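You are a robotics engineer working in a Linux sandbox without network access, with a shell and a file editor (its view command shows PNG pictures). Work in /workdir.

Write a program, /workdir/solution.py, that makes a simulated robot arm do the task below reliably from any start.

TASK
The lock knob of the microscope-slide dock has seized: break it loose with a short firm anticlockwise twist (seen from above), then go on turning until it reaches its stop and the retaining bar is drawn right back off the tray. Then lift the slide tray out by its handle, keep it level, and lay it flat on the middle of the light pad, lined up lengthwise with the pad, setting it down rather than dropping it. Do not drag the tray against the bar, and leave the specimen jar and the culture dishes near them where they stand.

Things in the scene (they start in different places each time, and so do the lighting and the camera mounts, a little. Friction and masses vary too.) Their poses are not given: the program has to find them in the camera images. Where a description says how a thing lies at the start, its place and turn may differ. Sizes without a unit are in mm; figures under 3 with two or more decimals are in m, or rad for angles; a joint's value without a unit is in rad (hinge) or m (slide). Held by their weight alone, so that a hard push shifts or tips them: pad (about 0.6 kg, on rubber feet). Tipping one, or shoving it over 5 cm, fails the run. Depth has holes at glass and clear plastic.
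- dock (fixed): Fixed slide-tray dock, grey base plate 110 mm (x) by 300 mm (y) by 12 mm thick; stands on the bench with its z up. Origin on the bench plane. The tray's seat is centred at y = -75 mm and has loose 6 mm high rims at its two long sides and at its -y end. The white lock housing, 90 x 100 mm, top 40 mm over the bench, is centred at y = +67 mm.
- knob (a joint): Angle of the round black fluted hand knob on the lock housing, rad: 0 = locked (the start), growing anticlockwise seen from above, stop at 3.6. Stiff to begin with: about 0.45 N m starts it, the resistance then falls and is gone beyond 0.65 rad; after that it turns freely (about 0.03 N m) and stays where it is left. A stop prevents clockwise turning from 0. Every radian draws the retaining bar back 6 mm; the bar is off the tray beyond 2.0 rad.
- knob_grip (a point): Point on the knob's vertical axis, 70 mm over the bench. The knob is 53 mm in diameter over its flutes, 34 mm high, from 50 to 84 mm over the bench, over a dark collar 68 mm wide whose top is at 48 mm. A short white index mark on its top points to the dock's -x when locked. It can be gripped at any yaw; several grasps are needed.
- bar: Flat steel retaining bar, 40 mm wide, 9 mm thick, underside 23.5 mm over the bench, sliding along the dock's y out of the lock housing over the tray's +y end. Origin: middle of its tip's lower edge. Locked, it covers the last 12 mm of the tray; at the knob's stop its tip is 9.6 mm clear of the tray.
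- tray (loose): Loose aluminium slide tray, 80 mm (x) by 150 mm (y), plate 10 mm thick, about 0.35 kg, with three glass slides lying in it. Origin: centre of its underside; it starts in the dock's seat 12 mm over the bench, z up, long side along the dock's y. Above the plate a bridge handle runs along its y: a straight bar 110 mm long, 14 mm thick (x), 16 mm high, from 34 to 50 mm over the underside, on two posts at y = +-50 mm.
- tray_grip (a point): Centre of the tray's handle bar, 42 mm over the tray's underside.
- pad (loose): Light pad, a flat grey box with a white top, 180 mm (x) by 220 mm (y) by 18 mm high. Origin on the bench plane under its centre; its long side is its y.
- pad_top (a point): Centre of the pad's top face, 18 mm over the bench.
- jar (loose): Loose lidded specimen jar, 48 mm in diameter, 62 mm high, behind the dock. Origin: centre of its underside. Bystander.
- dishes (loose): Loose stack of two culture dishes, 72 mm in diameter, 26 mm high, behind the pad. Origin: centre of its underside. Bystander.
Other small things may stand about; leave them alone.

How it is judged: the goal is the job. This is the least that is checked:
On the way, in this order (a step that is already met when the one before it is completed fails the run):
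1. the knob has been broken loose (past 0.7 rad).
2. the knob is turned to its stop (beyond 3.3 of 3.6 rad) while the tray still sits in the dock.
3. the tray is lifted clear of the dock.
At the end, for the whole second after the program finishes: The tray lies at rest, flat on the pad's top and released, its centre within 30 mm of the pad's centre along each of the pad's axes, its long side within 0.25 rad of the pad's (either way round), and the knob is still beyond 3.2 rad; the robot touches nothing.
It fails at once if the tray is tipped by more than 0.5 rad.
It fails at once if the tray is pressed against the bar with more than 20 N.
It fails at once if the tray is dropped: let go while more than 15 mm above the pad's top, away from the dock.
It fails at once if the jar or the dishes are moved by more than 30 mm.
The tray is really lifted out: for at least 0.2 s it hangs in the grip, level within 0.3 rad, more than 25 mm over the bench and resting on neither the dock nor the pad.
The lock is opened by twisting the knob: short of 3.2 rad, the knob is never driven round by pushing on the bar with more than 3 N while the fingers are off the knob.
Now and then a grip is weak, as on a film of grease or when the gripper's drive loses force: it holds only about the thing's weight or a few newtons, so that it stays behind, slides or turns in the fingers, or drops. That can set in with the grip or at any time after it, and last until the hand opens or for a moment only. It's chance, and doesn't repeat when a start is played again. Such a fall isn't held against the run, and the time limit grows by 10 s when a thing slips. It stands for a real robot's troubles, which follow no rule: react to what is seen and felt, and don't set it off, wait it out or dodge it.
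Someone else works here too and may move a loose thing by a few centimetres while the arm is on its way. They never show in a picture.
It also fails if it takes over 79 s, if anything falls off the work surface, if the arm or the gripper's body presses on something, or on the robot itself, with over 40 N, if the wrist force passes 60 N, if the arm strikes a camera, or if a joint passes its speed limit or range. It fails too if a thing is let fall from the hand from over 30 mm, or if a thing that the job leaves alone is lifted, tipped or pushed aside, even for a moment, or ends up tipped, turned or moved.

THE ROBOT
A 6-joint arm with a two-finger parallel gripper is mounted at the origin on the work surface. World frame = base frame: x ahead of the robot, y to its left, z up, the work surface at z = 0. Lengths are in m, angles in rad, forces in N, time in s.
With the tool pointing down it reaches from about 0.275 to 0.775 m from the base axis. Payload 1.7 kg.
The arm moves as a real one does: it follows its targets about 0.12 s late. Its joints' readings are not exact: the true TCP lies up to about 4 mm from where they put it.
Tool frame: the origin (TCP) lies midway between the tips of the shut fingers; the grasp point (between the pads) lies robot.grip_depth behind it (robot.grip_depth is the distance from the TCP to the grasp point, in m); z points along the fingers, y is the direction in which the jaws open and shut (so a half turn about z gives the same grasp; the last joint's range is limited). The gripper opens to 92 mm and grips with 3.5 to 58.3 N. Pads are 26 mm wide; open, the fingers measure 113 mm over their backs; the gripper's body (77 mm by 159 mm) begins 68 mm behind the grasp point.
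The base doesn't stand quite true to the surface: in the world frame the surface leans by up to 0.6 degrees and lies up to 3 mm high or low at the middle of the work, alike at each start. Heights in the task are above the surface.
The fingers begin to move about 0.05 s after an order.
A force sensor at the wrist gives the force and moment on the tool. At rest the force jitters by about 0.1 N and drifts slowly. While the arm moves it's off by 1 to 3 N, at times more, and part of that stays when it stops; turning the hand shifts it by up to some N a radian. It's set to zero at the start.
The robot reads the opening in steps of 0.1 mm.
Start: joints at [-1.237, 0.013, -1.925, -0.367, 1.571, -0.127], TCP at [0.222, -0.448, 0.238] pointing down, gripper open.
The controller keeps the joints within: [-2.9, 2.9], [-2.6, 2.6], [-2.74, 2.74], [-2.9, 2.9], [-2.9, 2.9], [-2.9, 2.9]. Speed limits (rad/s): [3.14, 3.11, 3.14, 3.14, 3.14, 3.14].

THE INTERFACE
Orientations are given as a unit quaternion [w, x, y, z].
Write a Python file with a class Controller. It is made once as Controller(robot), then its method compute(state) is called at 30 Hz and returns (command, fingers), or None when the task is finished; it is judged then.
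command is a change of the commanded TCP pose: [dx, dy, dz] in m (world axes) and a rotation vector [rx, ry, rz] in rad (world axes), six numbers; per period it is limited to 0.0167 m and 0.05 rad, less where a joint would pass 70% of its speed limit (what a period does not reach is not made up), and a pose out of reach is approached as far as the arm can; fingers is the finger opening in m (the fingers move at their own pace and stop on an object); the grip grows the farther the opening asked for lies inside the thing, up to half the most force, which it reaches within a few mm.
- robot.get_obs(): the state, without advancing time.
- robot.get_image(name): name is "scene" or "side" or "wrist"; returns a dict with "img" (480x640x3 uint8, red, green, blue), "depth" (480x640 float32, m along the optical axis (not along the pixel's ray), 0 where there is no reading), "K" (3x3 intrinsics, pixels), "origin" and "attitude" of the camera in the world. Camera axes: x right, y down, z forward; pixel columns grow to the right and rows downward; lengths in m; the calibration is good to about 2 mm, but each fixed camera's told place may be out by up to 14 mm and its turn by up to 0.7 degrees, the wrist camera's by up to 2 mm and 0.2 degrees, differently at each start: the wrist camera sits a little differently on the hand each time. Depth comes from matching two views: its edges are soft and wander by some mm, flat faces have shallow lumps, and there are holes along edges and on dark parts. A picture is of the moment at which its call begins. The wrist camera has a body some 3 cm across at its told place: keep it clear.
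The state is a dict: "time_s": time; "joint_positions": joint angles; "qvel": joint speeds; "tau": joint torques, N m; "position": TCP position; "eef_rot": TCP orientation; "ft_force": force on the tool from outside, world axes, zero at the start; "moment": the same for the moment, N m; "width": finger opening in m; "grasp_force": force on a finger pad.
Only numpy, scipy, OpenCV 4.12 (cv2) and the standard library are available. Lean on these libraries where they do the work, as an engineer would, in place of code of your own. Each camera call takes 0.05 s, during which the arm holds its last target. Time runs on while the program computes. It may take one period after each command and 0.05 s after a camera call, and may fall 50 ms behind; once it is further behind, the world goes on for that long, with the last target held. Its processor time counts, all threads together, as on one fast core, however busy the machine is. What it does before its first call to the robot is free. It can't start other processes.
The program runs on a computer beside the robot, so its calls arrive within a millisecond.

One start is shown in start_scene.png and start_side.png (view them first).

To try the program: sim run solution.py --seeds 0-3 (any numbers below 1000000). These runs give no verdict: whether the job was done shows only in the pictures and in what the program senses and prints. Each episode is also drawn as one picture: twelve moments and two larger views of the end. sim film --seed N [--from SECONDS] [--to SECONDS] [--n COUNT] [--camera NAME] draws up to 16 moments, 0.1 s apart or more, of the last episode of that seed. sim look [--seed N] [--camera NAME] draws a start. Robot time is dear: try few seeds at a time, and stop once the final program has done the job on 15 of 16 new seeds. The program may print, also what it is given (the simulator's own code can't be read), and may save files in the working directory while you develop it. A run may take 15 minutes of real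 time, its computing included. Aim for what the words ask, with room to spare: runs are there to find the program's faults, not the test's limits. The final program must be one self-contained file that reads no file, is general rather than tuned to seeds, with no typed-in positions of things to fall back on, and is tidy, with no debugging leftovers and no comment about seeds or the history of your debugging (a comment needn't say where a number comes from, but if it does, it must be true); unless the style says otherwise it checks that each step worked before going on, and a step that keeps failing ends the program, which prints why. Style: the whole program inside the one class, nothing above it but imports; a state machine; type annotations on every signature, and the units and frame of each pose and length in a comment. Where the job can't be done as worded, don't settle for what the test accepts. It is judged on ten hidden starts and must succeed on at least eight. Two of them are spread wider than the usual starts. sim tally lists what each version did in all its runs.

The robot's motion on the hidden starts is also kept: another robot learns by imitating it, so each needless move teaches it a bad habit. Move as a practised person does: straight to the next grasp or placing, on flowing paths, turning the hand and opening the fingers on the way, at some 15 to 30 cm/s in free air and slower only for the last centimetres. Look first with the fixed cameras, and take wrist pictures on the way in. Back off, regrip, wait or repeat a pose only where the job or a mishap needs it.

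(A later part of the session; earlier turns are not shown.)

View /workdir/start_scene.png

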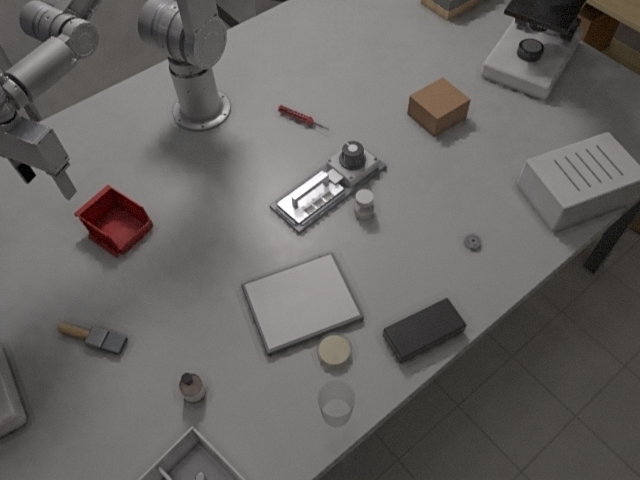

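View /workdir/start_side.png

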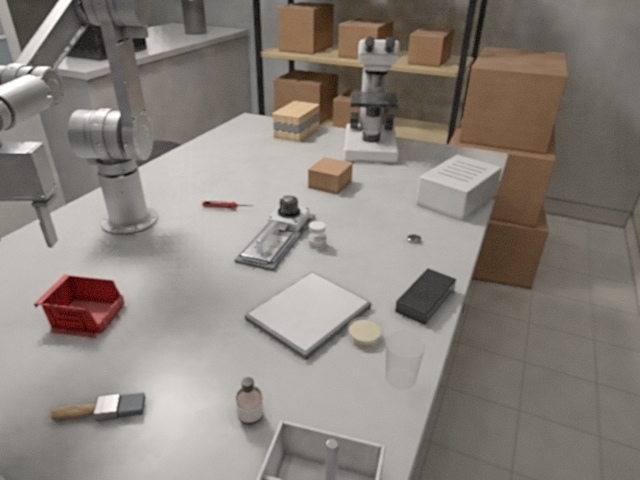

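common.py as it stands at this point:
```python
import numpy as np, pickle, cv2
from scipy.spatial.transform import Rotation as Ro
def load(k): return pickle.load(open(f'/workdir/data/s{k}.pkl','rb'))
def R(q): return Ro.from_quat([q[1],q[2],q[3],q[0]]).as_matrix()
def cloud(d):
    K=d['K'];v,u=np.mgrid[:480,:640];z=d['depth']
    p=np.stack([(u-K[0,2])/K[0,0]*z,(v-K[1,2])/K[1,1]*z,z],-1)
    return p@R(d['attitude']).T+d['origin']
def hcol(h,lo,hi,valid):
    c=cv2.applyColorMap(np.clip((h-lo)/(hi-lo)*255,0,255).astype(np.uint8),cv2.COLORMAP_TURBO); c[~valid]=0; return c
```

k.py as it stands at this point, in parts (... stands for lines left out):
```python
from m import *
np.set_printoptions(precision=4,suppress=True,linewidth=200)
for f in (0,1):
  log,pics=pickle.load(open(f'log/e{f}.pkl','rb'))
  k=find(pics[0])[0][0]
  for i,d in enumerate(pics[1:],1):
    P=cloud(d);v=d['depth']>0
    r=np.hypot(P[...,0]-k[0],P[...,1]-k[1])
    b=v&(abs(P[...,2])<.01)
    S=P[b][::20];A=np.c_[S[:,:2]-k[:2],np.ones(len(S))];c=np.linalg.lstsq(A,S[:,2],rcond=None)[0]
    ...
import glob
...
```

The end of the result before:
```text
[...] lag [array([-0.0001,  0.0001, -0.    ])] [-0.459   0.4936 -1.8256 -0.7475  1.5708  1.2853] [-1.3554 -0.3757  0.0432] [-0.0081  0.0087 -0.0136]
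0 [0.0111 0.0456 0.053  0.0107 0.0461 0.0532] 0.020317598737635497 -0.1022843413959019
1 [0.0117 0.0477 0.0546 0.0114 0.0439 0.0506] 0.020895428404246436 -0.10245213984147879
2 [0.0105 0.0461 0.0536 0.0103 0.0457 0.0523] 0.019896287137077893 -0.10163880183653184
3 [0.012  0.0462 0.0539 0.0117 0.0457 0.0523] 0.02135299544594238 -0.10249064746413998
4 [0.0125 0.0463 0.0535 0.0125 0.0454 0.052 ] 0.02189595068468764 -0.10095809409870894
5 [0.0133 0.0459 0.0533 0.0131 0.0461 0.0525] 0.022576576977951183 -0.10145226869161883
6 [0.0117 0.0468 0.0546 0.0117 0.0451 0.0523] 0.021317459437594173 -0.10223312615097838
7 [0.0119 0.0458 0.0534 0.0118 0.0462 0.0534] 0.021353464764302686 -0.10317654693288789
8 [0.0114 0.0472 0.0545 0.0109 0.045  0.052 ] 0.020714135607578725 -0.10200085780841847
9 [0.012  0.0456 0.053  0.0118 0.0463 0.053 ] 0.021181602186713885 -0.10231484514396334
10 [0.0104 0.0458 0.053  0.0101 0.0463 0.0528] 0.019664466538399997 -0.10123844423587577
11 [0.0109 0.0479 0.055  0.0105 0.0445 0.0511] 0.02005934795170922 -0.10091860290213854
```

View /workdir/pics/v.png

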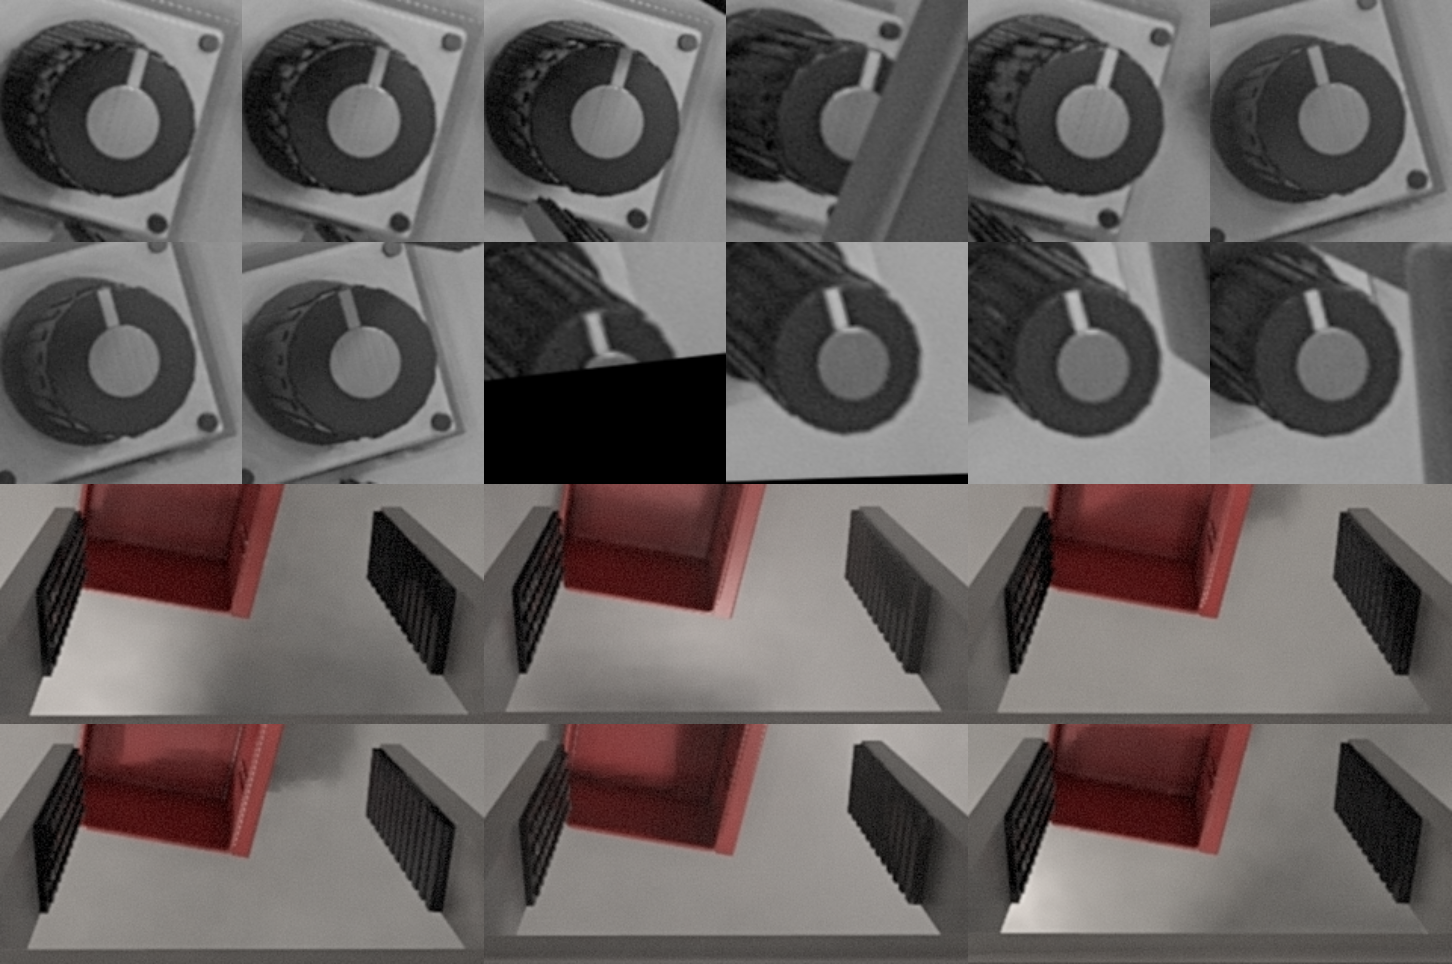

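```bash
cd /workdir; cat > solution.py <<'E'
from typing import Any, Optional

import cv2
import numpy as np
from scipy.spatial.transform import Rotation


class Controller:
    """Unlocks the slide dock and moves its tray onto the light pad.

    A state machine; each state is the method `_state_<name>`, run once a period:

        survey -> reach_knob -> grip_knob -> turn_knob -> release_knob -> reach_tray
               -> grip_tray -> carry -> set_down -> release_tray -> withdraw -> done

    Mishaps lead through `rewind` (new grasp on the knob) or `find_tray` (tray lost).

    Units are m, rad, s and N throughout. Frames and kinds of pose:
      world   the robot's base frame, z up.
      hand    origin at the TCP, x towards the wrist camera, y along the jaws' travel,
              z up the fingers (the tool frame turned half a turn about its x).
      pose    [x, y, z, tilt_x, tilt_y, yaw] of the hand frame in the world: a turn by yaw
              about z, followed by the rotation vector (tilt_x, tilt_y, 0).
      place   [x, y, yaw] of a thing on the bench, in the world.
      plane   [a, b, c] of z = a x + b y + c.
      height  distance above the bench's plane.
    """

    # Shapes seen from above, lowest part first: (centre y, size x, size y, height), in m in the
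    # thing's own frame; size y = 0 is a disc. The dock's origin is put on the knob's axis.
    SEAT_Y = -0.142
    DOCK = ((-0.067, 0.110, 0.300, 0.012), (SEAT_Y, 0.080, 0.150, 0.022),
            (-0.068, 0.040, 0.036, 0.0325), (0.0, 0.090, 0.100, 0.040), (0.0, 0.068, 0.0, 0.048),
            (SEAT_Y, 0.014, 0.110, 0.062), (0.0, 0.053, 0.0, 0.084))
    PAD = ((0.0, 0.180, 0.220, 0.018),)
    TRAY_MIDDLE = ((0.0, 0.050, 0.110, 0.010), (0.0, 0.014, 0.110, 0.050))

    # Heights over the bench, m.
    KNOB_TOP, KNOB_GRIP, SEAT_TOP, PAD_TOP = 0.084, 0.070, 0.012, 0.018
    # Heights over the tray's underside, m.
    PLATE_TOP, HANDLE_GRIP, HANDLE_TOP = 0.010, 0.041, 0.050
    # Sizes, m.
    KNOB_WIDTH, CAP_RADIUS, HANDLE_WIDTH, HANDLE_LENGTH = 0.053, 0.012, 0.014, 0.110
    TRAY_HALF = (0.075, 0.040)      # along the hand's x and y
    KNOB_OPENING, TRAY_OPENING = 0.072, 0.044
    FINGER_FRONT = 0.0114           # hand x of the fingers' front in a true wrist depth picture
    KNOB_STOP = 3.6                 # rad

    # Height maps cover the bench in front of the robot: world x, y of the corner, and size, m.
    MAP_CORNER, MAP_SIZE, CELL = (0.10, -0.65), (0.85, 1.30), 0.004

    PERIOD = 1 / 30                 # s
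    SMOOTHING = 13                  # periods over which the path's corners are rounded
    FAST, NEAR, SLOW, CREEP = 0.26, 0.16, 0.08, 0.008   # m/s
    SPIN = 1.25                     # rad/s
    WRIST_RANGE = 2.78              # rad, usable travel of the last joint either way
    COMPLIANCE = 0.00025            # m/s of giving way per N
    BUMP = 18.0                     # N, a force that free motion cannot explain
    MAX_TRIES = 4
    STATE_TIMEOUT = 12.0            # s

    def __init__(self, robot: Any) -> None:
        self.robot = robot
        self.obs: dict = {}
        self.state = "survey"
        self.since = 0.0                        # s, when the state began
        self.failures: dict[str, int] = {}
        self.opening = 0.092                    # m, finger command

        self.hand = np.zeros(6)                 # pose, measured
        self.sent = np.zeros(6)                 # pose, commanded so far
        self.trail = np.zeros((0, 6))           # poses, latest points of the unrounded path
        self.legs: list[tuple[np.ndarray, float, float]] = []   # (pose, m/s, rad/s) still ahead
        self.clock = 0.0                        # s, how far the path has been played
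        self.window = np.hanning(self.SMOOTHING + 2)[1:-1]
        self.force_zero = np.zeros(3)           # N, world
        self.torque_zero = 0.0                  # N m, about world z

        self.mount_error = np.zeros(3)          # m, hand frame: seen minus true position
        self.bench = np.zeros(3)                # plane, world
        self.dock = np.zeros(3)                 # place
        self.pad = np.zeros(3)                  # place
        self.clutter = np.zeros((0, 3))         # world x, y and height of all that stands up, m
        self.grasp = np.zeros(6)                # pose from which to grip the knob or the tray
        self.plate = np.zeros(3)                # plane of the held tray's plate, hand frame
        self.knob_angle = 0.0                   # rad from locked
        self.locked_yaw = 0.0                   # rad, world yaw of the hand at knob angle 0
        self.stop_felt = False
        self.looks = 0                          # useful wrist pictures in this state
        self.next_look = 0.0                    # s, earliest time for another

    def compute(self, state: dict) -> Optional[tuple[np.ndarray, float]]:
        """Runs one period: returns (change of the TCP pose in the world, opening in m) or None."""
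        self.obs = state
        frame = self._matrix(state["eef_rot"]) * [1, -1, -1]
        self.hand = self._pose(state["position"], frame, self.sent[5])
        if self._elapsed() > self.STATE_TIMEOUT:
            self._give_up(f"the step '{self.state}' does not come to an end")
        else:
            getattr(self, "_state_" + self.state)()
        if self.state == "done":
            return None
        return self._command(), self.opening

    # ------------------------------------------------------------------ states

    def _state_survey(self) -> None:
        """Finds the dock and the pad with a fixed camera."""
        self.sent = self.hand.copy()
        self._halt()
        for camera in ("scene", "side"):
            points = self._heights(self._picture(camera))
            dock, pad = self._find_dock(points, None), self._find_pad(points, None)
            if dock is not None and pad is not None:
                break
        else:
            self._retry("the dock and the pad cannot be found")
            return
        self.dock, self.pad = dock, pad
        self.clutter = points[points[:, 2] > 0.03][::3]
        self._calibrate_wrist()
        self.clock = self.robot.get_obs()["time_s"]
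        self.opening = self.KNOB_OPENING
        self._enter("reach_knob")
        self._aim_at_knob()

    def _state_reach_knob(self) -> None:
        """Comes down over the knob, correcting the aim with two wrist pictures on the way."""
        if self._bumped():
            self._back_off("reach_knob", "the fingers hit something on the way to the knob")
        elif self._look_due((0.16, 0.035)):
            picture = self._picture("wrist")
            dock = self._find_dock(self._heights(picture), self.dock)
            if dock is not None:
                self.dock = dock
                axis, _ = self._read_knob(picture)
                if axis is not None:
                    self.dock[:2] = axis
                self.looks += 1
                self._aim_at_knob()
            elif self._still():
                self._retry("the wrist camera does not see the dock")
        elif self.looks >= 2 and self._arrived():
            self._enter("grip_knob")

    def _state_grip_knob(self) -> None:
        """Closes on the knob and begins the twist."""
        held = self._close_on(self.KNOB_WIDTH)
        if held:
            self.locked_yaw = self.sent[5] - self.knob_angle
            self.stop_felt = False
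            self._enter("turn_knob", tare=False)
            self.next_look += 0.8
            self._plan_turn()
        elif held is not None and self._retry("the knob cannot be gripped firmly"):
            self._enter("release_knob")

    def _state_turn_knob(self) -> None:
        """Turns until the stop is felt, watching the index mark for slip."""
        self._give_way()
        turned = self.hand[5] - self.locked_yaw
        torque = self.torque_zero - self.obs["moment"][2]
        self.stop_felt = turned > self.KNOB_STOP - 0.25 and torque > 0.15
        over = self.stop_felt or self._still() or np.linalg.norm(self._force()) > 40.0
        if not over and turned < self.KNOB_STOP - 0.4 and self.obs["time_s"] >= self.next_look:
            self.next_look = self.obs["time_s"] + 1.0
            _, angle = self._read_knob(self._picture("wrist"))
            if angle is not None:
                over = turned - angle > 0.2
                self.locked_yaw += turned - angle
                turned = angle
                self._plan_turn()
        if over:
            self.knob_angle = turned
            self._halt()
            self._enter("release_knob")

    def _state_release_knob(self) -> None:
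        """Lets go and reads the index mark: on to the tray if the knob is at its stop."""
        self.opening = self.KNOB_OPENING
        if self.obs["width"] < self.KNOB_WIDTH + 0.004:
            return
        axis, angle = self._read_knob(self._picture("wrist"))
        if angle is not None:
            self.dock[:2], self.knob_angle = axis, angle
        if self.knob_angle > self.KNOB_STOP - 0.12 and (angle is not None or self.stop_felt):
            seat = self.dock[:2] + self._turn(self.dock[2]) @ [0.0, self.SEAT_Y]
            yaw = self._nearest_yaw(self.dock[2] + np.pi / 2, seat)
            self.grasp = self._over(seat, self.SEAT_TOP + self._tray_tcp(), yaw)
            self._enter("reach_tray")
            clear = self._over(self.dock[:2], self.KNOB_TOP + 0.022, self.sent[5])
            self._follow([(clear, self.NEAR)] + self._descent(0.021))
        elif self._retry("the knob does not reach its stop"):
            latest = self._bearing(self.dock) + self.WRIST_RANGE - 0.2
            yaw = min(self.sent[5], latest - (self.KNOB_STOP - self.knob_angle))
            self.grasp = self._over(self.dock[:2], self.KNOB_GRIP - self.robot.grip_depth, yaw)
            self._follow([(self.grasp, self.SLOW)])
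            self._enter("rewind")

    def _state_rewind(self) -> None:
        """Turns the open hand back as far as the rest of the knob's travel needs."""
        if self._arrived():
            self._enter("grip_knob")

    def _state_reach_tray(self) -> None:
        """Comes down astride the handle, correcting the aim with a wrist picture."""
        if np.linalg.norm(self.hand[:2] - self.dock[:2]) > 0.045:
            self.opening = self.TRAY_OPENING
        if self._bumped():
            self._back_off("find_tray", "the fingers hit something on the way to the handle")
        elif self._look_due((0.045,)):
            picture = self._picture("wrist")
            points = self._heights(picture)
            grasp = self._fit_tray(picture["points"], self.grasp)
            if grasp is not None:
                self.clutter = np.vstack([self.clutter, points[points[:, 2] > 0.03][::5]])
                self.grasp = grasp
                self.looks = 1
                self._follow(self._descent(0.021))
            elif self._still() and self._retry("the tray is not where it was expected"):
                self._enter("find_tray")
        elif self.looks and self._arrived():
            self._enter("grip_tray")

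    def _state_grip_tray(self) -> None:
        """Closes on the handle and begins the lift."""
        held = self._close_on(self.HANDLE_WIDTH)
        if held:
            self.plate = np.array([0.0, 0.0, self.PLATE_TOP - self._tray_tcp()])
            self._enter("carry")
            self._plan_carry()
        elif held is not None and self._retry("the handle cannot be gripped firmly"):
            self._enter("find_tray")

    def _state_carry(self) -> None:
        """Carries the tray to just over the pad, checking the pad and the grip on the way."""
        if self._tray_lost():
            return
        if self._bumped():
            self._halt()
            if self._retry("the tray catches on something"):
                self._enter("carry", tare=False)
                self._give_way()
                self._plan_carry()
        elif self._look_due((0.15, 0.04, 0.004)):
            picture = self._picture("wrist")
            pad = self._find_pad(self._heights(picture), self.pad)
            plate = self._fit_plate((picture["points"] - self.hand[:3]) @ self._frame(self.hand))
            if pad is not None and plate is not None:
                self.pad, self.plate = pad, plate
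                self.looks += 1
                self._plan_landing()
            elif self._still():
                self._retry("the wrist camera does not see the pad and the held tray")
        elif self.looks >= 3 and self._arrived():
            self._enter("set_down")
            self._follow([(self.grasp - [0, 0, 0.012, 0, 0, 0], self.CREEP)])
            self.trail[:] = self.sent

    def _state_set_down(self) -> None:
        """Creeps down until the pad takes the tray's weight."""
        if self._force()[2] > 2.5 or self.obs["width"] < self.HANDLE_WIDTH - 0.004:
            self._halt()
            self._follow([])
            self._enter("release_tray")
        elif self._still() and self._retry("the tray does not meet the pad"):
            self._enter("carry")

    def _state_release_tray(self) -> None:
        """Opens the fingers and starts up once they are off the handle."""
        self.opening = self.TRAY_OPENING
        if self.obs["width"] > self.HANDLE_WIDTH + 0.008:
            self.grasp = self.sent.copy()
            self._follow([(self.grasp + [0, 0, 0.06, 0, 0, 0], self.NEAR)])
            self._enter("withdraw")

    def _state_withdraw(self) -> None:
        """Rises clear and checks that the tray lies flat, centred and lined up on the pad."""
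        if not self._arrived():
            return
        picture = self._picture("wrist")
        pad = self._find_pad(self._heights(picture), self.pad)
        tray = self._fit_tray(picture["points"], self.grasp)
        if pad is not None:
            self.pad = pad
        if tray is not None:
            ideal = self._over(self.pad[:2], self.PAD_TOP + self._tray_tcp(), self.pad[2] + np.pi / 2)
            error = tray - ideal
            if (np.linalg.norm(error[:2]) < 0.02 and abs(error[2]) < 0.005
                    and np.linalg.norm(error[3:5]) < 0.05 and abs(np.sin(error[5])) < 0.15):
                print("Done: the knob is at its stop and the tray lies on the pad.")
                self._enter("done")
                return
        if self._retry("the tray does not lie squarely on the middle of the pad"):
            self._enter("find_tray")

    def _state_find_tray(self) -> None:
        """Opens the hand, rises to a clear view and looks for the tray where it came to rest."""
        self.opening = self.TRAY_OPENING
        if not self._still() or self.obs["width"] < self.TRAY_OPENING - 0.01:
            return
        view = self._over(self.sent[:2], self.KNOB_TOP + 0.015, self.sent[5])
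        if self.sent[2] < view[2] - 0.002:
            self._follow([(view, self.NEAR)])
            return
        picture = self._picture("wrist")
        rough = self._find_tray(self._heights(picture))
        grasp = None if rough is None else self._fit_tray(picture["points"], rough)
        if grasp is not None:
            self.grasp = grasp
            self._enter("reach_tray")
            self._follow(self._descent(0.021))
        elif self._retry("the tray cannot be found"):
            self._follow([(self.sent + [0, 0, 0.06, 0, 0, 0], self.NEAR)])

    # ------------------------------------------------------------------ bookkeeping and checks

    def _enter(self, state: str, tare: bool = True) -> None:
        """Changes state; `tare` takes the present wrist force as the new zero."""
        self.state = state
        self.since = self.next_look = self.obs["time_s"]
        self.looks = 0
        if tare:
            self.force_zero = np.array(self.obs["ft_force"])
            self.torque_zero = self.obs["moment"][2]

    def _elapsed(self) -> float:
        """Time spent in this state, s."""
        return self.obs["time_s"] - self.since

    def _retry(self, trouble: str) -> bool:
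        """Counts a failure; ends the program and returns False when it keeps happening."""
        self.failures[trouble] = self.failures.get(trouble, 0) + 1
        if self.failures[trouble] > self.MAX_TRIES:
            self._give_up(trouble)
            return False
        print(f"{self.obs['time_s']:.1f} s: {trouble}; trying again.")
        return True

    def _give_up(self, reason: str) -> None:
        print(f"Giving up: {reason}.")
        self.state = "done"

    def _force(self) -> np.ndarray:
        """Force on the tool since the last tare, N, world axes."""
        return self.obs["ft_force"] - self.force_zero

    def _bumped(self) -> bool:
        return self._elapsed() > 0.5 and np.linalg.norm(self._force()) > self.BUMP

    def _back_off(self, state: str, trouble: str) -> None:
        """Lifts the empty hand off whatever it touched and goes on with `state`."""
        self._halt()
        if self._retry(trouble):
            self._follow([(self.hand + [0, 0, 0.04, 0, 0, 0], self.NEAR)])
            self._enter(state, tare=False)
            self.next_look += 0.6

    def _look_due(self, ranges: tuple[float, ...]) -> bool:
        """Whether the next picture is due; `ranges` gives each one's distance from the goal, m."""
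        if self.looks >= len(ranges) or self.obs["time_s"] < self.next_look:
            return False
        if np.linalg.norm(self.hand[:2] - self.grasp[:2]) > ranges[self.looks] and not self._still():
            return False
        self.next_look = self.obs["time_s"] + 0.2
        return True

    def _close_on(self, width: float) -> Optional[bool]:
        """Closes gently on a thing `width` m wide: None while closing, then whether it is held."""
        self._give_way()
        self.opening = min(self.opening, width + 0.004)
        firmest = width - 0.009
        if self.obs["width"] < width + 0.007 and np.linalg.norm(self._force()) < 12.0:
            self.opening = max(self.opening - 0.03 * self.PERIOD, firmest)
        firm = self.obs["grasp_force"] > 20.0 and abs(self.obs["width"] - width) < 0.006
        if firm and self.opening <= firmest:
            return True
        return False if self._elapsed() > 1.8 else None

    def _tray_lost(self) -> bool:
        """Brakes and starts the search for the tray if the fingers have shut on nothing."""
        if self.obs["width"] > self.HANDLE_WIDTH - 0.004:
            return False
        self.legs = []
        self.trail[:] = self.sent
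        if self._retry("the tray slipped out of the grip"):
            self._enter("find_tray")
        return True

    # ------------------------------------------------------------------ planning

    def _over(self, xy: np.ndarray, height: float, yaw: float) -> np.ndarray:
        """Pose square to the bench, with the TCP `height` m over the world point xy."""
        a, b, c = self.bench
        return np.array([xy[0], xy[1], a * xy[0] + b * xy[1] + c + height, b, -a, yaw])

    def _tray_tcp(self) -> float:
        """Height of the TCP over the tray's underside when the handle is gripped, m."""
        return self.HANDLE_GRIP - self.robot.grip_depth

    def _nearest_yaw(self, yaw: float, xy: np.ndarray) -> float:
        """The world yaw, modulo a half turn, nearest the hand's that the wrist reaches at xy."""
        options = yaw + np.pi * np.arange(-3, 4)
        options = options[np.abs(options - self._bearing(xy)) < self.WRIST_RANGE]
        return float(options[np.argmin(np.abs(options - self.sent[5]))])

    def _descent(self, depth: float) -> list[tuple[np.ndarray, float]]:
        """Legs down to self.grasp, where the fingertips end `depth` m below the thing's top.

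        They stop short of the thing until the wrist camera has seen it.
        """
        up = np.r_[self._frame(self.grasp)[:, 2], 0.0, 0.0, 0.0]
        legs = [(self.grasp + up * (depth + 0.040), self.FAST),
                (self.grasp + up * (depth + 0.012), self.NEAR)]
        if self.looks:
            legs = self._ahead(legs) + [(self.grasp, self.SLOW)]
        return legs

    def _ahead(self, legs: list[tuple[np.ndarray, float]]) -> list[tuple[np.ndarray, float]]:
        """Drops those legs of a descent that the path is already below."""
        tip = self.trail[-1]
        return [leg for leg in legs
                if leg[0][2] < tip[2] or np.linalg.norm(leg[0][:2] - tip[:2]) > 0.02]

    def _aim_at_knob(self) -> None:
        """Picks the grasp from which one sweep of the wrist ends lined up with the handle."""
        bearing = self._bearing(self.dock)
        yaw = self.dock[2] + np.pi / 2 - self.KNOB_STOP
        yaw = np.clip(yaw, bearing - self.WRIST_RANGE, bearing + self.WRIST_RANGE - self.KNOB_STOP - 0.3)
        tip_height = self.KNOB_GRIP - self.robot.grip_depth
        self.grasp = self._over(self.dock[:2], tip_height, self.grasp[5] if self.looks else yaw)
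        self._follow(self._descent(self.KNOB_TOP - tip_height))

    def _plan_turn(self) -> None:
        """A firm twist, a free sweep, and a slow run on to the stop."""
        self.legs = []
        limit = self._bearing(self.dock) + self.WRIST_RANGE
        for angle, spin in ((0.7, 0.9), (self.KNOB_STOP - 0.08, self.SPIN), (self.KNOB_STOP + 0.12, 0.2)):
            pose = np.r_[self.trail[-1, :5], min(self.locked_yaw + angle, limit)]
            if pose[5] > self.trail[-1, 5]:
                self.legs.append((pose, self.SLOW, spin))

    def _plan_carry(self) -> None:
        """Straight up out of the seat, then the lowest arch that clears everything on the way."""
        start = self.sent
        yaw = self._nearest_yaw(self.pad[2] + np.pi / 2, self.pad[:2])
        line = np.linspace(start, self._over(self.pad[:2], self.PAD_TOP + self._tray_tcp(), yaw), 21)
        offsets = np.abs((self.clutter[:, :2] - start[:2]) @ self._turn(start[5]))
        others = self.clutter[(offsets > np.add(self.TRAY_HALF, 0.012)).any(axis=1)]
        for pose in line:
            offsets = np.abs((others[:, :2] - pose[:2]) @ self._turn(pose[5]))
            below = others[(offsets < np.add(self.TRAY_HALF, 0.03)).all(axis=1), 2]
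            top = max(np.sort(below)[-5] if len(below) > 5 else 0.0, 0.035)
            pose[:] = self._over(pose[:2], top + 0.022 + self._tray_tcp(), pose[5])
        line[0, 2] = max(line[:6, 2].max(), start[2] + 0.03)
        legs = [(start + [0, 0, 0.012, 0, 0, 0], self.SLOW), (line[0], self.NEAR)]
        at = 0
        while at < len(line) - 1:
            slopes = (line[at + 1:, 2] - line[at, 2]) / np.arange(1, len(line) - at)
            at += 1 + int(np.flatnonzero(slopes > slopes.max() - 1e-4)[-1])
            legs.append((line[at], self.FAST))
        self.grasp = line[-1].copy()
        self._follow(legs)

    def _plan_landing(self) -> None:
        """Re-aims the rest of the carry so that the tray ends level, just over the pad's middle."""
        yaw = self._nearest_yaw(self.pad[2] + np.pi / 2, self.pad[:2])
        goal = self._over(self.pad[:2], self.PAD_TOP + self.PLATE_TOP - self.plate[2] + 0.002, yaw)
        goal[3:5] -= self._turn(yaw) @ [self.plate[1], -self.plate[0]]
        arch = [(pose, speed) for pose, speed, _ in self.legs
                if np.linalg.norm(pose[:2] - self.grasp[:2]) > 0.001]
        self.grasp = goal
        drop = [(goal + [0, 0, 0.037, 0, 0, 0], self.FAST), (goal + [0, 0, 0.012, 0, 0, 0], self.NEAR)]
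        self._follow(arch + self._ahead(drop) + [(goal, self.SLOW / 2)])

    # ------------------------------------------------------------------ motion

    def _follow(self, legs: list[tuple[np.ndarray, float]]) -> None:
        """Replaces the rest of the path by straight legs, each (pose, speed in m/s)."""
        self.legs = [(pose.copy(), speed, self.SPIN) for pose, speed in legs]

    def _halt(self) -> None:
        """Ends the path at the pose commanded so far."""
        self.legs = []
        self.trail = np.tile(self.sent, (self.SMOOTHING, 1))

    def _still(self) -> bool:
        """Whether the whole path has been sent and the arm has come to rest."""
        return (not self.legs and np.abs(self.trail[-1] - self.sent).max() < 3e-4
                and np.abs(self.obs["qvel"]).max() < 0.04)

    def _arrived(self) -> bool:
        """Whether the hand is at the path's end; makes up any motion that the arm left out."""
        if self.legs:
            return False
        goal = self.trail[-1].copy()
        error = np.abs(goal - self.hand)
        if error[:3].max() < 0.001 and error[3:].max() < 0.015:
            return True
        if self._still() and np.abs(self.obs["qvel"]).max() < 0.004:
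            self.sent = self.hand.copy()
            self._halt()
            self._follow([(goal, self.SLOW)])
        return False

    def _give_way(self) -> None:
        """Shifts the whole path along the contact force, so that the hand centres on what it holds."""
        shift = np.r_[np.clip(self._force(), -30.0, 30.0) * self.COMPLIANCE * self.PERIOD, 0.0, 0.0, 0.0]
        self.trail += shift
        self.legs = [(pose + shift, speed, spin) for pose, speed, spin in self.legs]

    def _advance(self) -> None:
        """Moves one period along the unrounded path."""
        tip, left = self.trail[-1], self.PERIOD
        while self.legs and left > 0.0:
            pose, speed, spin = self.legs[0]
            gap = pose - tip
            needs = max(np.linalg.norm(gap[:3]) / speed, np.linalg.norm(gap[3:]) / spin)
            if needs > left:
                tip = tip + gap * left / needs
            else:
                tip = self.legs.pop(0)[0]
            left -= needs
        self.trail = np.vstack([self.trail[1:], tip])

    def _command(self) -> np.ndarray:
        """Step from the pose sent so far towards the rounded path: m and rad, world axes."""
        now = self.robot.get_obs()["time_s"]
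        self.clock = max(self.clock, now - 3 * self.PERIOD)
        while self.clock < now + self.PERIOD / 4:
            self._advance()
            self.clock += self.PERIOD
        step = self.window @ self.trail / self.window.sum() - self.sent
        swing = self._bearing(self.sent + step) - self._bearing(self.sent)
        step /= max(1.0, np.linalg.norm(step[:3]) / 0.013, np.linalg.norm(step[3:]) / 0.049,
                    abs(step[5] - swing) / 0.065)
        turn = Rotation.from_matrix(self._frame(self.sent + step) @ self._frame(self.sent).T)
        self.sent = self.sent + step
        return np.r_[step[:3], turn.as_rotvec()]

    # ------------------------------------------------------------------ perception

    def _picture(self, camera: str) -> dict:
        """A picture with "points" added: its depth readings in the world, m, less the gripper."""
        picture = dict(self.robot.get_image(camera))
        picture["axes"] = self._matrix(picture["attitude"])
        stride = 2 if camera == "wrist" else 1
        frame = self._frame(self.hand)
        if camera == "wrist":
            picture["origin"] = picture["origin"] - frame @ self.mount_error
        depth = picture["depth"][::stride, ::stride]
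        lens = picture["K"]
        u = (np.arange(0, 640, stride) - lens[0, 2]) / lens[0, 0]
        v = (np.arange(0, 480, stride) - lens[1, 2]) / lens[1, 1]
        cloud = np.dstack([depth * u, depth * v[:, None], depth]).reshape(-1, 3)
        cloud = cloud @ picture["axes"].T + picture["origin"]
        keep = depth.ravel() > 0
        if camera == "wrist":
            local = (cloud - self.hand[:3]) @ frame
            outward = np.abs(local[:, 1]) - self.obs["width"] / 2
            finger = (local[:, 2] > -0.004) & (np.abs(local[:, 0]) < 0.02) & (np.abs(outward - 0.01) < 0.013)
            gripper = keep & (finger | (local[:, 2] > 0.06))
            picture["fingers"] = local[keep & finger]
            gripper = cv2.dilate(gripper.reshape(depth.shape).astype(np.uint8), np.ones((7, 7), np.uint8))
            keep &= gripper.ravel() == 0
        cell = cloud[:, :2] - self.MAP_CORNER
        keep &= (cell[:, 0] > 0) & (cell[:, 0] < self.MAP_SIZE[0]) & (cell[:, 1] > 0) & (cell[:, 1] < self.MAP_SIZE[1])
        picture["points"] = cloud[keep & (cloud[:, 2] > -0.06) & (cloud[:, 2] < 0.2)]
        picture["camera"] = camera
        return picture

    def _calibrate_wrist(self) -> None:
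        """Finds how the wrist camera sits on the hand from where it sees the open fingers."""
        fingers = self._picture("wrist")["fingers"]
        fingers = fingers[(fingers[:, 2] > 0.005) & (fingers[:, 2] < 0.05)]
        left, right = fingers[fingers[:, 1] > 0], fingers[fingers[:, 1] < 0]
        if min(len(left), len(right)) > 50:
            front = (np.percentile(left[:, 0], 90) + np.percentile(right[:, 0], 90)) / 2
            middle = (np.percentile(left[:, 1], 20) + np.percentile(right[:, 1], 80)) / 2
            self.mount_error = np.clip([front - self.FINGER_FRONT, middle, 0.0], -0.003, 0.003)

    def _heights(self, picture: dict) -> np.ndarray:
        """The picture's points as world x, y and height, m. A wrist picture updates the bench."""
        points = picture["points"].copy()
        sample = points[::23]
        if picture["camera"] == "wrist":
            low = sample[:, 2] - sample[:, :2] @ self.bench[:2]
            start = np.r_[self.bench[:2], np.percentile(low, 10) if len(low) else 0.0]
            plane = self._fit_plane(sample, start, (0.007, 0.004, 0.002))
            if plane is not None:
                self.bench = plane
            plane = self.bench
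        else:
            plane = self._fit_plane(sample, np.array([0, 0, np.median(sample[:, 2])]), (0.02, 0.01, 0.005, 0.004))
        points[:, 2] -= points[:, :2] @ plane[:2] + plane[2]
        return points

    def _height_map(self, points: np.ndarray) -> np.ndarray:
        """Greatest height in each cell, m (rows along world x); -1 where nothing was seen."""
        shape = (np.divide(self.MAP_SIZE, self.CELL) + 1).astype(int)
        index = ((points[:, :2] - self.MAP_CORNER) / self.CELL).astype(int)
        grid = np.full(shape[0] * shape[1], -1.0, np.float32)
        np.maximum.at(grid, index[:, 0] * shape[1] + index[:, 1], points[:, 2].astype(np.float32))
        grid = grid.reshape(shape)
        return np.where(grid > -1, grid, cv2.medianBlur(grid, 3))

    def _cells(self, mask: np.ndarray, near: Optional[np.ndarray], radius: float) -> np.ndarray:
        """World x, y of every other marked map cell, within `radius` m of `near` if that is given."""
        xy = (np.argwhere(mask[::2, ::2]) * 2 + 0.5) * self.CELL + self.MAP_CORNER
        return xy if near is None else xy[np.linalg.norm(xy - near[:2], axis=1) < radius]

    def _template(self, shape: tuple, margin: float, pitch: float) -> np.ndarray:
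        """Samples (x, y, height) of a shape and of `margin` m of bench round it; m, its own frame."""
        centre, size_x, size_y, _ = shape[0]
        xs, ys = (np.linspace(-half, half, 2 * int(half / pitch) + 1)
                  for half in (size_x / 2 + margin - 0.001, size_y / 2 + margin - 0.001))
        x, y = (axis.ravel() for axis in np.meshgrid(xs, ys + centre))
        height = np.zeros_like(x)
        for centre, size_x, size_y, top in shape:
            if size_y:
                height[(np.abs(x) < size_x / 2) & (np.abs(y - centre) < size_y / 2)] = top
            else:
                height[np.hypot(x, y - centre) < size_x / 2] = top
        return np.c_[x, y, height].astype(np.float32)

    def _match(self, grid: np.ndarray, shape: tuple, margin: float, starts: np.ndarray,
               yaws: np.ndarray) -> tuple[np.ndarray, float, float]:
        """Best place of a shape in a height map, searched from each world x, y and yaw given.

        Also returns its misfit (0 to 1) and the share of the shape that was seen.
        """
        if not len(starts):
            return np.zeros(3), 1.0, 0.0
        places = np.c_[np.repeat(starts, len(yaws), axis=0), np.tile(yaws, len(starts))]
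        steps = (np.indices((5, 5, 5)).reshape(3, -1).T - 2) * [0.004, 0.004, 0.04]
        for pitch, shrink in ((0.016, 1.0), (0.007, 0.35), (0.005, 0.0)):
            x, y, height = self._template(shape, margin, pitch).T
            corner = ((places[:, :2] - self.MAP_CORNER) / self.CELL - 0.5).astype(np.float32)
            cos, sin = ((f(places[:, 2:]) / self.CELL).astype(np.float32) for f in (np.cos, np.sin))
            found = cv2.remap(grid, corner[:, 1:] + sin * x + cos * y, corner[:, :1] + cos * x - sin * y,
                              cv2.INTER_NEAREST, borderValue=-1.0)
            seen = found > -0.5
            misfit = np.minimum(np.abs(found - height) / 0.018, 1.0)
            best = int(np.argmin(((misfit - 0.6) * seen).sum(axis=1)))
            place = places[best]
            places = place + steps * shrink
        return place, float(misfit[best, seen[best]].mean()) if seen[best].any() else 1.0, float(seen[best].mean())

    def _find_dock(self, points: np.ndarray, near: Optional[np.ndarray]) -> Optional[np.ndarray]:
        """Place of the dock (origin on the knob's axis), anywhere or close to the place `near`."""
        grid = self._height_map(points)
        starts = self._cells(np.abs(grid - self.KNOB_TOP) < 0.012, near, 0.06)
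        yaws = np.arange(-np.pi, np.pi, 0.2) if near is None else near[2] + np.array([-0.1, 0.0, 0.1])
        place, misfit, seen = self._match(grid, self.DOCK, 0.015, starts[:900], yaws)
        return place if misfit < 0.5 and seen > 0.2 else None

    def _find_pad(self, points: np.ndarray, near: Optional[np.ndarray]) -> Optional[np.ndarray]:
        """Place of the pad, anywhere or within a few centimetres of the place `near`."""
        grid = self._height_map(points[points[:, 2] < self.PAD_TOP + 0.008])
        if near is None:
            filled = cv2.blur((grid > self.PAD_TOP / 2).astype(np.float32), (35, 35))
            starts, yaws = self._cells(filled > 0.85 * filled.max(), None, 0.0), np.arange(-np.pi / 2, np.pi / 2, 0.2)
        else:
            starts = near[:2] + (np.indices((13, 13)).reshape(2, -1).T - 6) * 0.012
            yaws = near[2] + np.arange(-3, 4) * 0.13
        place, misfit, seen = self._match(grid, self.PAD, 0.025, starts[:900], yaws)
        return place if misfit < 0.4 and seen > 0.15 else None

    def _find_tray(self, points: np.ndarray) -> Optional[np.ndarray]:
        """Rough grasp pose for a tray that lies near the hand, on the bench or on something low."""
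        grid = self._height_map(points)
        best, least = None, 0.5
        for base in np.arange(0.0, 0.045, 0.008):
            shape = tuple((y, size_x, size_y, top + base) for y, size_x, size_y, top in self.TRAY_MIDDLE)
            starts = self._cells(np.abs(grid - self.HANDLE_TOP - base) < 0.005, self.hand, 0.2)
            place, misfit, seen = self._match(grid, shape, 0.0, starts[:900], np.arange(0.0, np.pi, 0.15))
            if misfit < least and seen > 0.3:
                yaw = self._nearest_yaw(place[2] + np.pi / 2, place[:2])
                best, least = self._over(place[:2], base + self._tray_tcp(), yaw), misfit
        return best

    def _fit_plate(self, local: np.ndarray) -> Optional[np.ndarray]:
        """Plane of the tray's plate, from points (m) in the hand frame of a grasp on its handle."""
        usual = self.PLATE_TOP - self._tray_tcp()
        plate = local[(np.abs(local[:, 0]) < 0.062) & (np.abs(np.abs(local[:, 1]) - 0.024) < 0.011)
                      & (np.abs(local[:, 2] - usual) < 0.028)]
        if len(plate) < 60:
            return None
        return self._fit_plane(plate, np.array([0, 0, np.median(plate[:, 2])]), (0.012, 0.006, 0.003, 0.0015))

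    def _fit_tray(self, points: np.ndarray, grasp: np.ndarray) -> Optional[np.ndarray]:
        """Refines a grasp pose on the tray's handle from world points, m."""
        points = points[np.linalg.norm(points[:, :2] - grasp[:2], axis=1) < 0.11]
        for _ in range(2):
            frame = self._frame(grasp)
            local = (points - grasp[:3]) @ frame
            plate = self._fit_plate(local)
            if plate is None:
                return None
            normal = np.r_[-plate[:2], 1.0] / np.hypot(1.0, np.hypot(*plate[:2]))
            rise = local @ normal - plate[2] * normal[2] + self.PLATE_TOP
            bar = local[(np.abs(rise - self.HANDLE_TOP) < 0.004) & (np.abs(local[:, 0]) < 0.08)
                        & (np.abs(local[:, 1]) < 0.02)]
            if len(bar) < 60:
                return None
            along = np.linalg.eigh(np.cov(bar.T))[1][:, 2]
            across = np.cross(normal, along * np.sign(along[0]))
            across /= np.linalg.norm(across)
            axes = np.c_[np.cross(across, normal), across, normal]
            low, middle, high = np.percentile(bar @ axes, (1, 50, 99), axis=0)
            tcp = [high[0] - self.HANDLE_LENGTH / 2, (low[1] + high[1]) / 2,
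                   middle[2] - self.HANDLE_TOP + self._tray_tcp()]
            grasp = self._pose(grasp[:3] + frame @ axes @ tcp, frame @ axes, grasp[5])
        length, width = (high - low)[:2]
        return grasp if 0.06 < length < 0.125 and 0.008 < width < 0.022 else None

    def _read_knob(self, picture: dict) -> tuple[Optional[np.ndarray], Optional[float]]:
        """The knob's axis (world x, y, m) from its light cap and its angle (rad) from its mark."""
        pixel, half = 0.0004, 80
        offsets = (np.indices((2 * half + 1,) * 2).transpose(1, 2, 0) - half) * pixel
        top = self._over(self.dock[:2], self.KNOB_TOP + 0.0005, 0.0)[:3]
        rays = (np.dstack([offsets, offsets @ self.bench[:2]]) + top - picture["origin"]) @ picture["axes"]
        spots = (rays @ picture["K"].T / rays[..., 2:]).astype(np.float32)
        grey = cv2.cvtColor(picture["img"], cv2.COLOR_RGB2GRAY).astype(np.float32)
        view = cv2.remap(grey, spots[..., 0], spots[..., 1], cv2.INTER_LINEAR)

        crop = half - 45
        radius = np.linalg.norm(offsets[crop:-crop, crop:-crop], axis=2)
        cap = np.clip((self.CAP_RADIUS - radius) / 0.001 + 0.5, 0, 1).astype(np.float32)
        score = cv2.matchTemplate(view[15:-15, 15:-15], cap, cv2.TM_CCOEFF_NORMED)
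        _, peak, _, (column, row) = cv2.minMaxLoc(score)
        if peak < 0.6:
            return None, None
        centre = np.array([row, column]) + 60
        axis = self.dock[:2] + (centre - half) * pixel

        angles = np.radians(np.arange(360))
        radii = np.linspace(0.015, 0.022, 8)[:, None] / pixel
        ring = cv2.remap(view, (centre[1] + radii * np.sin(angles)).astype(np.float32),
                         (centre[0] + radii * np.cos(angles)).astype(np.float32), cv2.INTER_LINEAR)
        ring = np.median(ring, axis=0)
        ring = np.mean([np.roll(ring, shift) for shift in range(-4, 5)], axis=0)
        contrast = ring - np.maximum(np.roll(ring, 15), np.roll(ring, -15))
        if contrast.max() < 8.0:
            return axis, None
        mark = angles[np.argmax(contrast)]
        return axis, float((mark - self.dock[2] - np.pi + 1.0) % (2 * np.pi) - 1.0)

    # ------------------------------------------------------------------ geometry

    @staticmethod
    def _fit_plane(points: np.ndarray, plane: np.ndarray, bands: tuple[float, ...]) -> Optional[np.ndarray]:
        """Refits a plane to the points that lie within each of the narrowing bands (m) round it."""
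        terms = np.c_[points[:, :2], np.ones(len(points))]
        for band in bands:
            close = np.abs(points[:, 2] - terms @ plane) < band
            if close.sum() < 40:
                return None
            plane = np.linalg.lstsq(terms[close], points[close, 2], rcond=None)[0]
        return plane

    @staticmethod
    def _matrix(quaternion: np.ndarray) -> np.ndarray:
        """Rotation matrix of a quaternion [w, x, y, z]."""
        return Rotation.from_quat(np.roll(quaternion, -1)).as_matrix()

    @staticmethod
    def _turn(yaw: float) -> np.ndarray:
        """Plane rotation by `yaw` rad."""
        return np.array([[np.cos(yaw), -np.sin(yaw)], [np.sin(yaw), np.cos(yaw)]])

    @staticmethod
    def _bearing(xy: np.ndarray) -> float:
        """Direction of a world point from the robot's base, rad."""
        return float(np.arctan2(xy[1], xy[0]))

    @staticmethod
    def _frame(pose: np.ndarray) -> np.ndarray:
        """Axes of the hand frame in the world at a pose."""
        return (Rotation.from_rotvec([pose[3], pose[4], 0.0]) * Rotation.from_rotvec([0.0, 0.0, pose[5]])).as_matrix()

    @staticmethod
    def _pose(position: np.ndarray, frame: np.ndarray, near_yaw: float) -> np.ndarray:
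        """Pose from a world position (m) and hand axes, with its yaw within pi of `near_yaw`."""
        lean = np.arccos(np.clip(frame[2, 2], -1.0, 1.0))
        tilt = np.array([-frame[1, 2], frame[0, 2], 0.0]) / np.sinc(lean / np.pi)
        level = Rotation.from_rotvec(-tilt).apply(frame[:, 0])
        yaw = near_yaw + (np.arctan2(level[1], level[0]) - near_yaw + np.pi) % (2 * np.pi) - np.pi
        return np.r_[position, tilt[:2], yaw]
E
cat > off.py <<'E'
from common import *
import time, importlib, solution
np.set_printoptions(precision=4,suppress=True,linewidth=200)
class Rb:
    grip_depth=.0115
    def get_image(s,n): return s.d[n]
    def get_obs(s): return s.d['st']
class C(solution.Controller):
    def _match(s,*a):
        t=time.time();r=super()._match(*a); s.m.append((round(r[1],2),round(r[2],2),len(a[3]),round(time.time()-t,3))); return r
def setup(d,c=None):
    if c is None: c=C(Rb())
    c.robot.d=d; c.m=[]; st=d['st']; c.obs=st; c.hand=c._pose(st['position'],c._matrix(st['eef_rot'])*[1,-1,-1],0); c.sent=c.hand.copy(); return c
if __name__=='__main__':
  for k in range(12):
    for n in ('scene','side'):
        c=setup(load(k));t=time.time();p=c._heights(c._picture(n));a=c._find_dock(p,None);b=c._find_pad(p,None);t=time.time()-t;c._calibrate_wrist()
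        print(k,n,a,b,c.m,round(t,3),c.mount_error)
  for f in (0,1):
    log,pics=pickle.load(open(f'log/e{f}.pkl','rb'))
    c=setup(load(f));d0=c._find_dock(c._heights(c._picture('scene')),None)
    for d in pics[3:]:
        setup({'wrist':d,'st':d['st']},c);t=time.time();p=c._picture('wrist');a=c._find_dock(c._heights(p),d0);r=None
        if a is not None: c.dock=a;r=c._read_knob(p)
        t=time.time()-t
        tr=None
        if a is not None:
            tr=c._fit_tray(p['points'],c._over(a[:2]+c._turn(a[2])@[0,-.142],.012+c._tray_tcp(),a[2]-np.pi/2))
        print(f,round(np.linalg.norm(c.hand[:2]-d0[:2]),3),a,r,c.m,round(t,3),tr)
E
OMP_NUM_THREADS=1 OPENBLAS_NUM_THREADS=1 python3 off.py
```

```text
0 scene [ 0.4928  0.324  -0.3296] [ 0.4566 -0.0746  0.1232] [(0.37, 0.87, 200, 0.029), (0.2, 0.99, 178, 0.021)] 0.141 [-0.0005 -0.0002  0.    ]
0 side [ 0.502   0.3146 -0.3136] [ 0.462  -0.0786  0.1492] [(0.34, 0.6, 238, 0.045), (0.15, 0.94, 157, 0.019)] 0.135 [-0.0005 -0.0002  0.    ]
1 scene [ 0.5514 -0.2012  0.2444] [ 0.5728  0.2734 -0.0628] [(0.34, 0.95, 185, 0.031), (0.2, 0.99, 159, 0.02)] 0.128 [0.0001 0.0019 0.    ]
1 side [ 0.5474 -0.208   0.2584] [0.5752 0.2708 0.0032] [(0.27, 0.84, 177, 0.025), (0.16, 0.82, 129, 0.014)] 0.092 [0.0001 0.0019 0.    ]
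2 scene [ 0.606   0.328  -0.2476] [ 0.5408 -0.2214 -0.2648] [(0.35, 0.9, 222, 0.045), (0.21, 0.99, 181, 0.018)] 0.118 [-0.001   0.0002  0.    ]
2 side [ 0.6166  0.3172 -0.2476] [ 0.5554 -0.228  -0.2648] [(0.32, 0.6, 166, 0.021), (0.16, 0.97, 173, 0.014)] 0.074 [-0.001   0.0002  0.    ]
3 scene [ 0.47   -0.208   0.0444] [ 0.426   0.2508 -0.1988] [(0.33, 0.91, 209, 0.029), (0.21, 0.97, 156, 0.022)] 0.129 [0.0005 0.0002 0.    ]
3 side [ 0.474  -0.1974  0.0324] [ 0.434   0.2628 -0.2388] [(0.3, 0.78, 206, 0.03), (0.17, 0.77, 118, 0.012)] 0.092 [0.0005 0.0002 0.    ]
4 scene [ 0.6408  0.132  -0.2096] [ 0.4994 -0.2212 -0.1848] [(0.36, 0.9, 176, 0.029), (0.19, 0.99, 160, 0.017)] 0.112 [0.0011 0.0005 0.    ]
4 side [ 0.6514  0.124  -0.2496] [ 0.5046 -0.2306 -0.1708] [(0.29, 0.65, 190, 0.027), (0.15, 0.97, 164, 0.017)] 0.091 [0.0011 0.0005 0.    ]
5 scene [ 0.578  -0.228  -0.1276] [ 0.5592  0.1266 -0.2628] [(0.35, 0.95, 154, 0.026), (0.22, 0.98, 170, 0.018)] 0.108 [ 0.0018 -0.0001  0.    ]
5 side [ 0.578  -0.2252 -0.1276] [ 0.562   0.1254 -0.1968] [(0.31, 0.82, 148, 0.028), (0.15, 0.89, 137, 0.016)] 0.096 [ 0.0018 -0.0001  0.    ]
6 scene [ 0.4086 -0.08   -0.1816] [0.6274 0.172  0.2152] [(0.33, 0.9, 167, 0.026), (0.19, 0.99, 167, 0.019)] 0.116 [0.0003 0.0008 0.    ]
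6 side [ 0.4086 -0.088  -0.1536] [0.6192 0.1668 0.2172] [(0.31, 0.68, 138, 0.024), (0.16, 0.91, 135, 0.02)] 0.104 [0.0003 0.0008 0.    ]
7 scene [ 0.474   0.3054 -0.0756] [ 0.4752 -0.1252 -0.1028] [(0.35, 0.86, 182, 0.032), (0.18, 0.98, 155, 0.023)] 0.124 [ 0.0005 -0.0002  0.    ]
7 side [ 0.4806  0.308  -0.0736] [ 0.478  -0.1174 -0.0628] [(0.31, 0.56, 177, 0.028), (0.14, 0.94, 155, 0.019)] 0.095 [ 0.0005 -0.0002  0.    ]
8 scene [0.5128 0.272  0.1784] [ 0.5794 -0.2466 -0.1048] [(0.35, 0.85, 200, 0.031), (0.19, 0.98, 163, 0.018)] 0.117 [-0.0002  0.0011  0.    ]
8 side [0.4926 0.26   0.1924] [ 0.5606 -0.252  -0.0648] [(0.32, 0.71, 193, 0.031), (0.14, 0.98, 157, 0.023)] 0.105 [-0.0002  0.0011  0.    ]
9 scene [ 0.5608 -0.1426  0.1504] [0.526  0.1066 0.2552] [(0.32, 0.92, 204, 0.035), (0.2, 0.99, 165, 0.02)] 0.134 [ 0.0005 -0.0004  0.    ]
9 side [ 0.5554 -0.1494  0.1904] [0.5166 0.0986 0.2952] [(0.28, 0.81, 211, 0.045), (0.18, 0.91, 142, 0.018)] 0.121 [ 0.0005 -0.0004  0.    ]
10 scene [ 0.474   0.276  -0.3016] [ 0.4234 -0.216  -0.1968] [(0.39, 0.87, 256, 0.043), (0.18, 0.99, 162, 0.022)] 0.137 [-0.0011 -0.0002  0.    ]
10 side [ 0.4832  0.2748 -0.2336] [ 0.4394 -0.2106 -0.2108] [(0.34, 0.57, 170, 0.028), (0.15, 0.96, 160, 0.022)] 0.103 [-0.0011 -0.0002  0.    ]
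11 scene [ 0.5128  0.1814 -0.2076] [ 0.5512 -0.2146  0.2012] [(0.34, 0.88, 184, 0.031), (0.19, 0.99, 168, 0.015)] 0.105 [-0.0007  0.0017  0.    ]
11 side [ 0.506   0.1734 -0.2076] [ 0.5432 -0.216   0.2292] [(0.33, 0.63, 248, 0.041), (0.13, 0.98, 160, 0.019)] 0.113 [-0.0007  0.0017  0.    ]
0 0.677 None None [(1.0, 0.0, 0, 0.0)] 0.016 None
0 0.572 None None [(1.0, 0.0, 0, 0.0)] 0.021 None
0 0.453 None None [(1.0, 0.0, 0, 0.0)] 0.024 None
0 0.331 None None [(1.0, 0.0, 0, 0.0)] 0.013 None
0 0.215 None None [(1.0, 0.0, 0, 0.0)] 0.016 None
0 0.114 [ 0.5006  0.3226 -0.2696] (array([0.5022, 0.327 ]), -0.009660026729302107) [(0.17, 0.75, 23, 0.005)] 0.025 [ 0.4646  0.1917  0.042  -0.0127 -0.016  -1.8528]
0 0.039 [ 0.502   0.324  -0.2756] (array([0.5032, 0.3272]), 0.013793265790641218) [(0.18, 0.85, 42, 0.006)] 0.023 [ 0.4651  0.1923  0.0418 -0.0128 -0.0158 -1.8577]
0 0.001 [ 0.5034  0.3268 -0.2776] (array([0.503 , 0.3272]), -0.0016600267293020998) [(0.18, 0.77, 40, 0.005)] 0.021 [ 0.4746  0.225   0.0412 -0.021  -0.0092 -1.8499]
0 0.004 [ 0.502   0.3252 -0.2696] (array([0.5032, 0.3272]), 0.007793265790640991) [(0.19, 0.76, 41, 0.006)] 0.025 [ 0.4755  0.2282  0.0411 -0.022  -0.0099 -1.85  ]
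0 0.004 [ 0.5032  0.3266 -0.2696] (array([0.5028, 0.3274]), 0.007793265790640991) [(0.19, 0.71, 42, 0.008)] 0.027 [ 0.4775  0.2361  0.0407 -0.0263 -0.0033 -1.8504]
1 0.341 [ 0.5408 -0.2066  0.2784] (None, None) [(0.18, 0.59, 18, 0.006)] 0.025 None
1 0.289 [ 0.5434 -0.2094  0.2764] (array([ 0.5438, -0.2038]), 0.0028453339088825302) [(0.22, 0.8, 43, 0.004)] 0.021 [ 0.58   -0.3381  0.0477 -0.003  -0.0496 -1.2991]
1 0.23 [ 0.5446 -0.208   0.2844] (array([ 0.545 , -0.2036]), -0.005154666091117033) [(0.23, 0.78, 39, 0.006)] 0.024 [ 0.5812 -0.3377  0.0481  0.0107 -0.0954 -1.2905]
1 0.169 [ 0.546  -0.208   0.2704] (array([ 0.546 , -0.2036]), 0.008845333908882758) [(0.22, 0.74, 41, 0.006)] 0.025 [ 0.5821 -0.3369  0.048  -0.0079 -0.0168 -1.2956]
1 0.111 [ 0.5474 -0.208   0.2704] (None, None) [(0.2, 0.81, 14, 0.006)] 0.025 [ 0.5829 -0.3376  0.048  -0.0131 -0.011  -1.2944]
1 0.062 [ 0.546  -0.204   0.2764] (None, None) [(0.18, 0.82, 19, 0.007)] 0.022 [ 0.584  -0.3377  0.048  -0.0141 -0.0101 -1.2933]
1 0.024 [ 0.546  -0.2012  0.2844] (array([ 0.5476, -0.2032]), 0.012298626428826509) [(0.19, 0.81, 41, 0.005)] 0.023 [ 0.5789 -0.3175  0.0475 -0.0253 -0.0107 -1.2891]
1 0.006 [ 0.5486 -0.2026  0.2704] (array([ 0.5482, -0.203 ]), 0.008845333908882758) [(0.18, 0.78, 43, 0.006)] 0.024 [ 0.5752 -0.3047  0.0471 -0.0226 -0.0108 -1.2844]
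1 0.005 [ 0.5486 -0.204   0.2704] (array([ 0.5482, -0.2032]), 0.008845333908882758) [(0.18, 0.77, 41, 0.005)] 0.022 [ 0.5749 -0.3034  0.0471 -0.0233 -0.0111 -1.2871]
1 0.005 [ 0.5486 -0.2054  0.2844] (array([ 0.5478, -0.203 ]), 0.012298626428826509) [(0.2, 0.73, 41, 0.006)] 0.025 [ 0.5724 -0.2949  0.0466 -0.0302 -0.0102 -1.2804]
```

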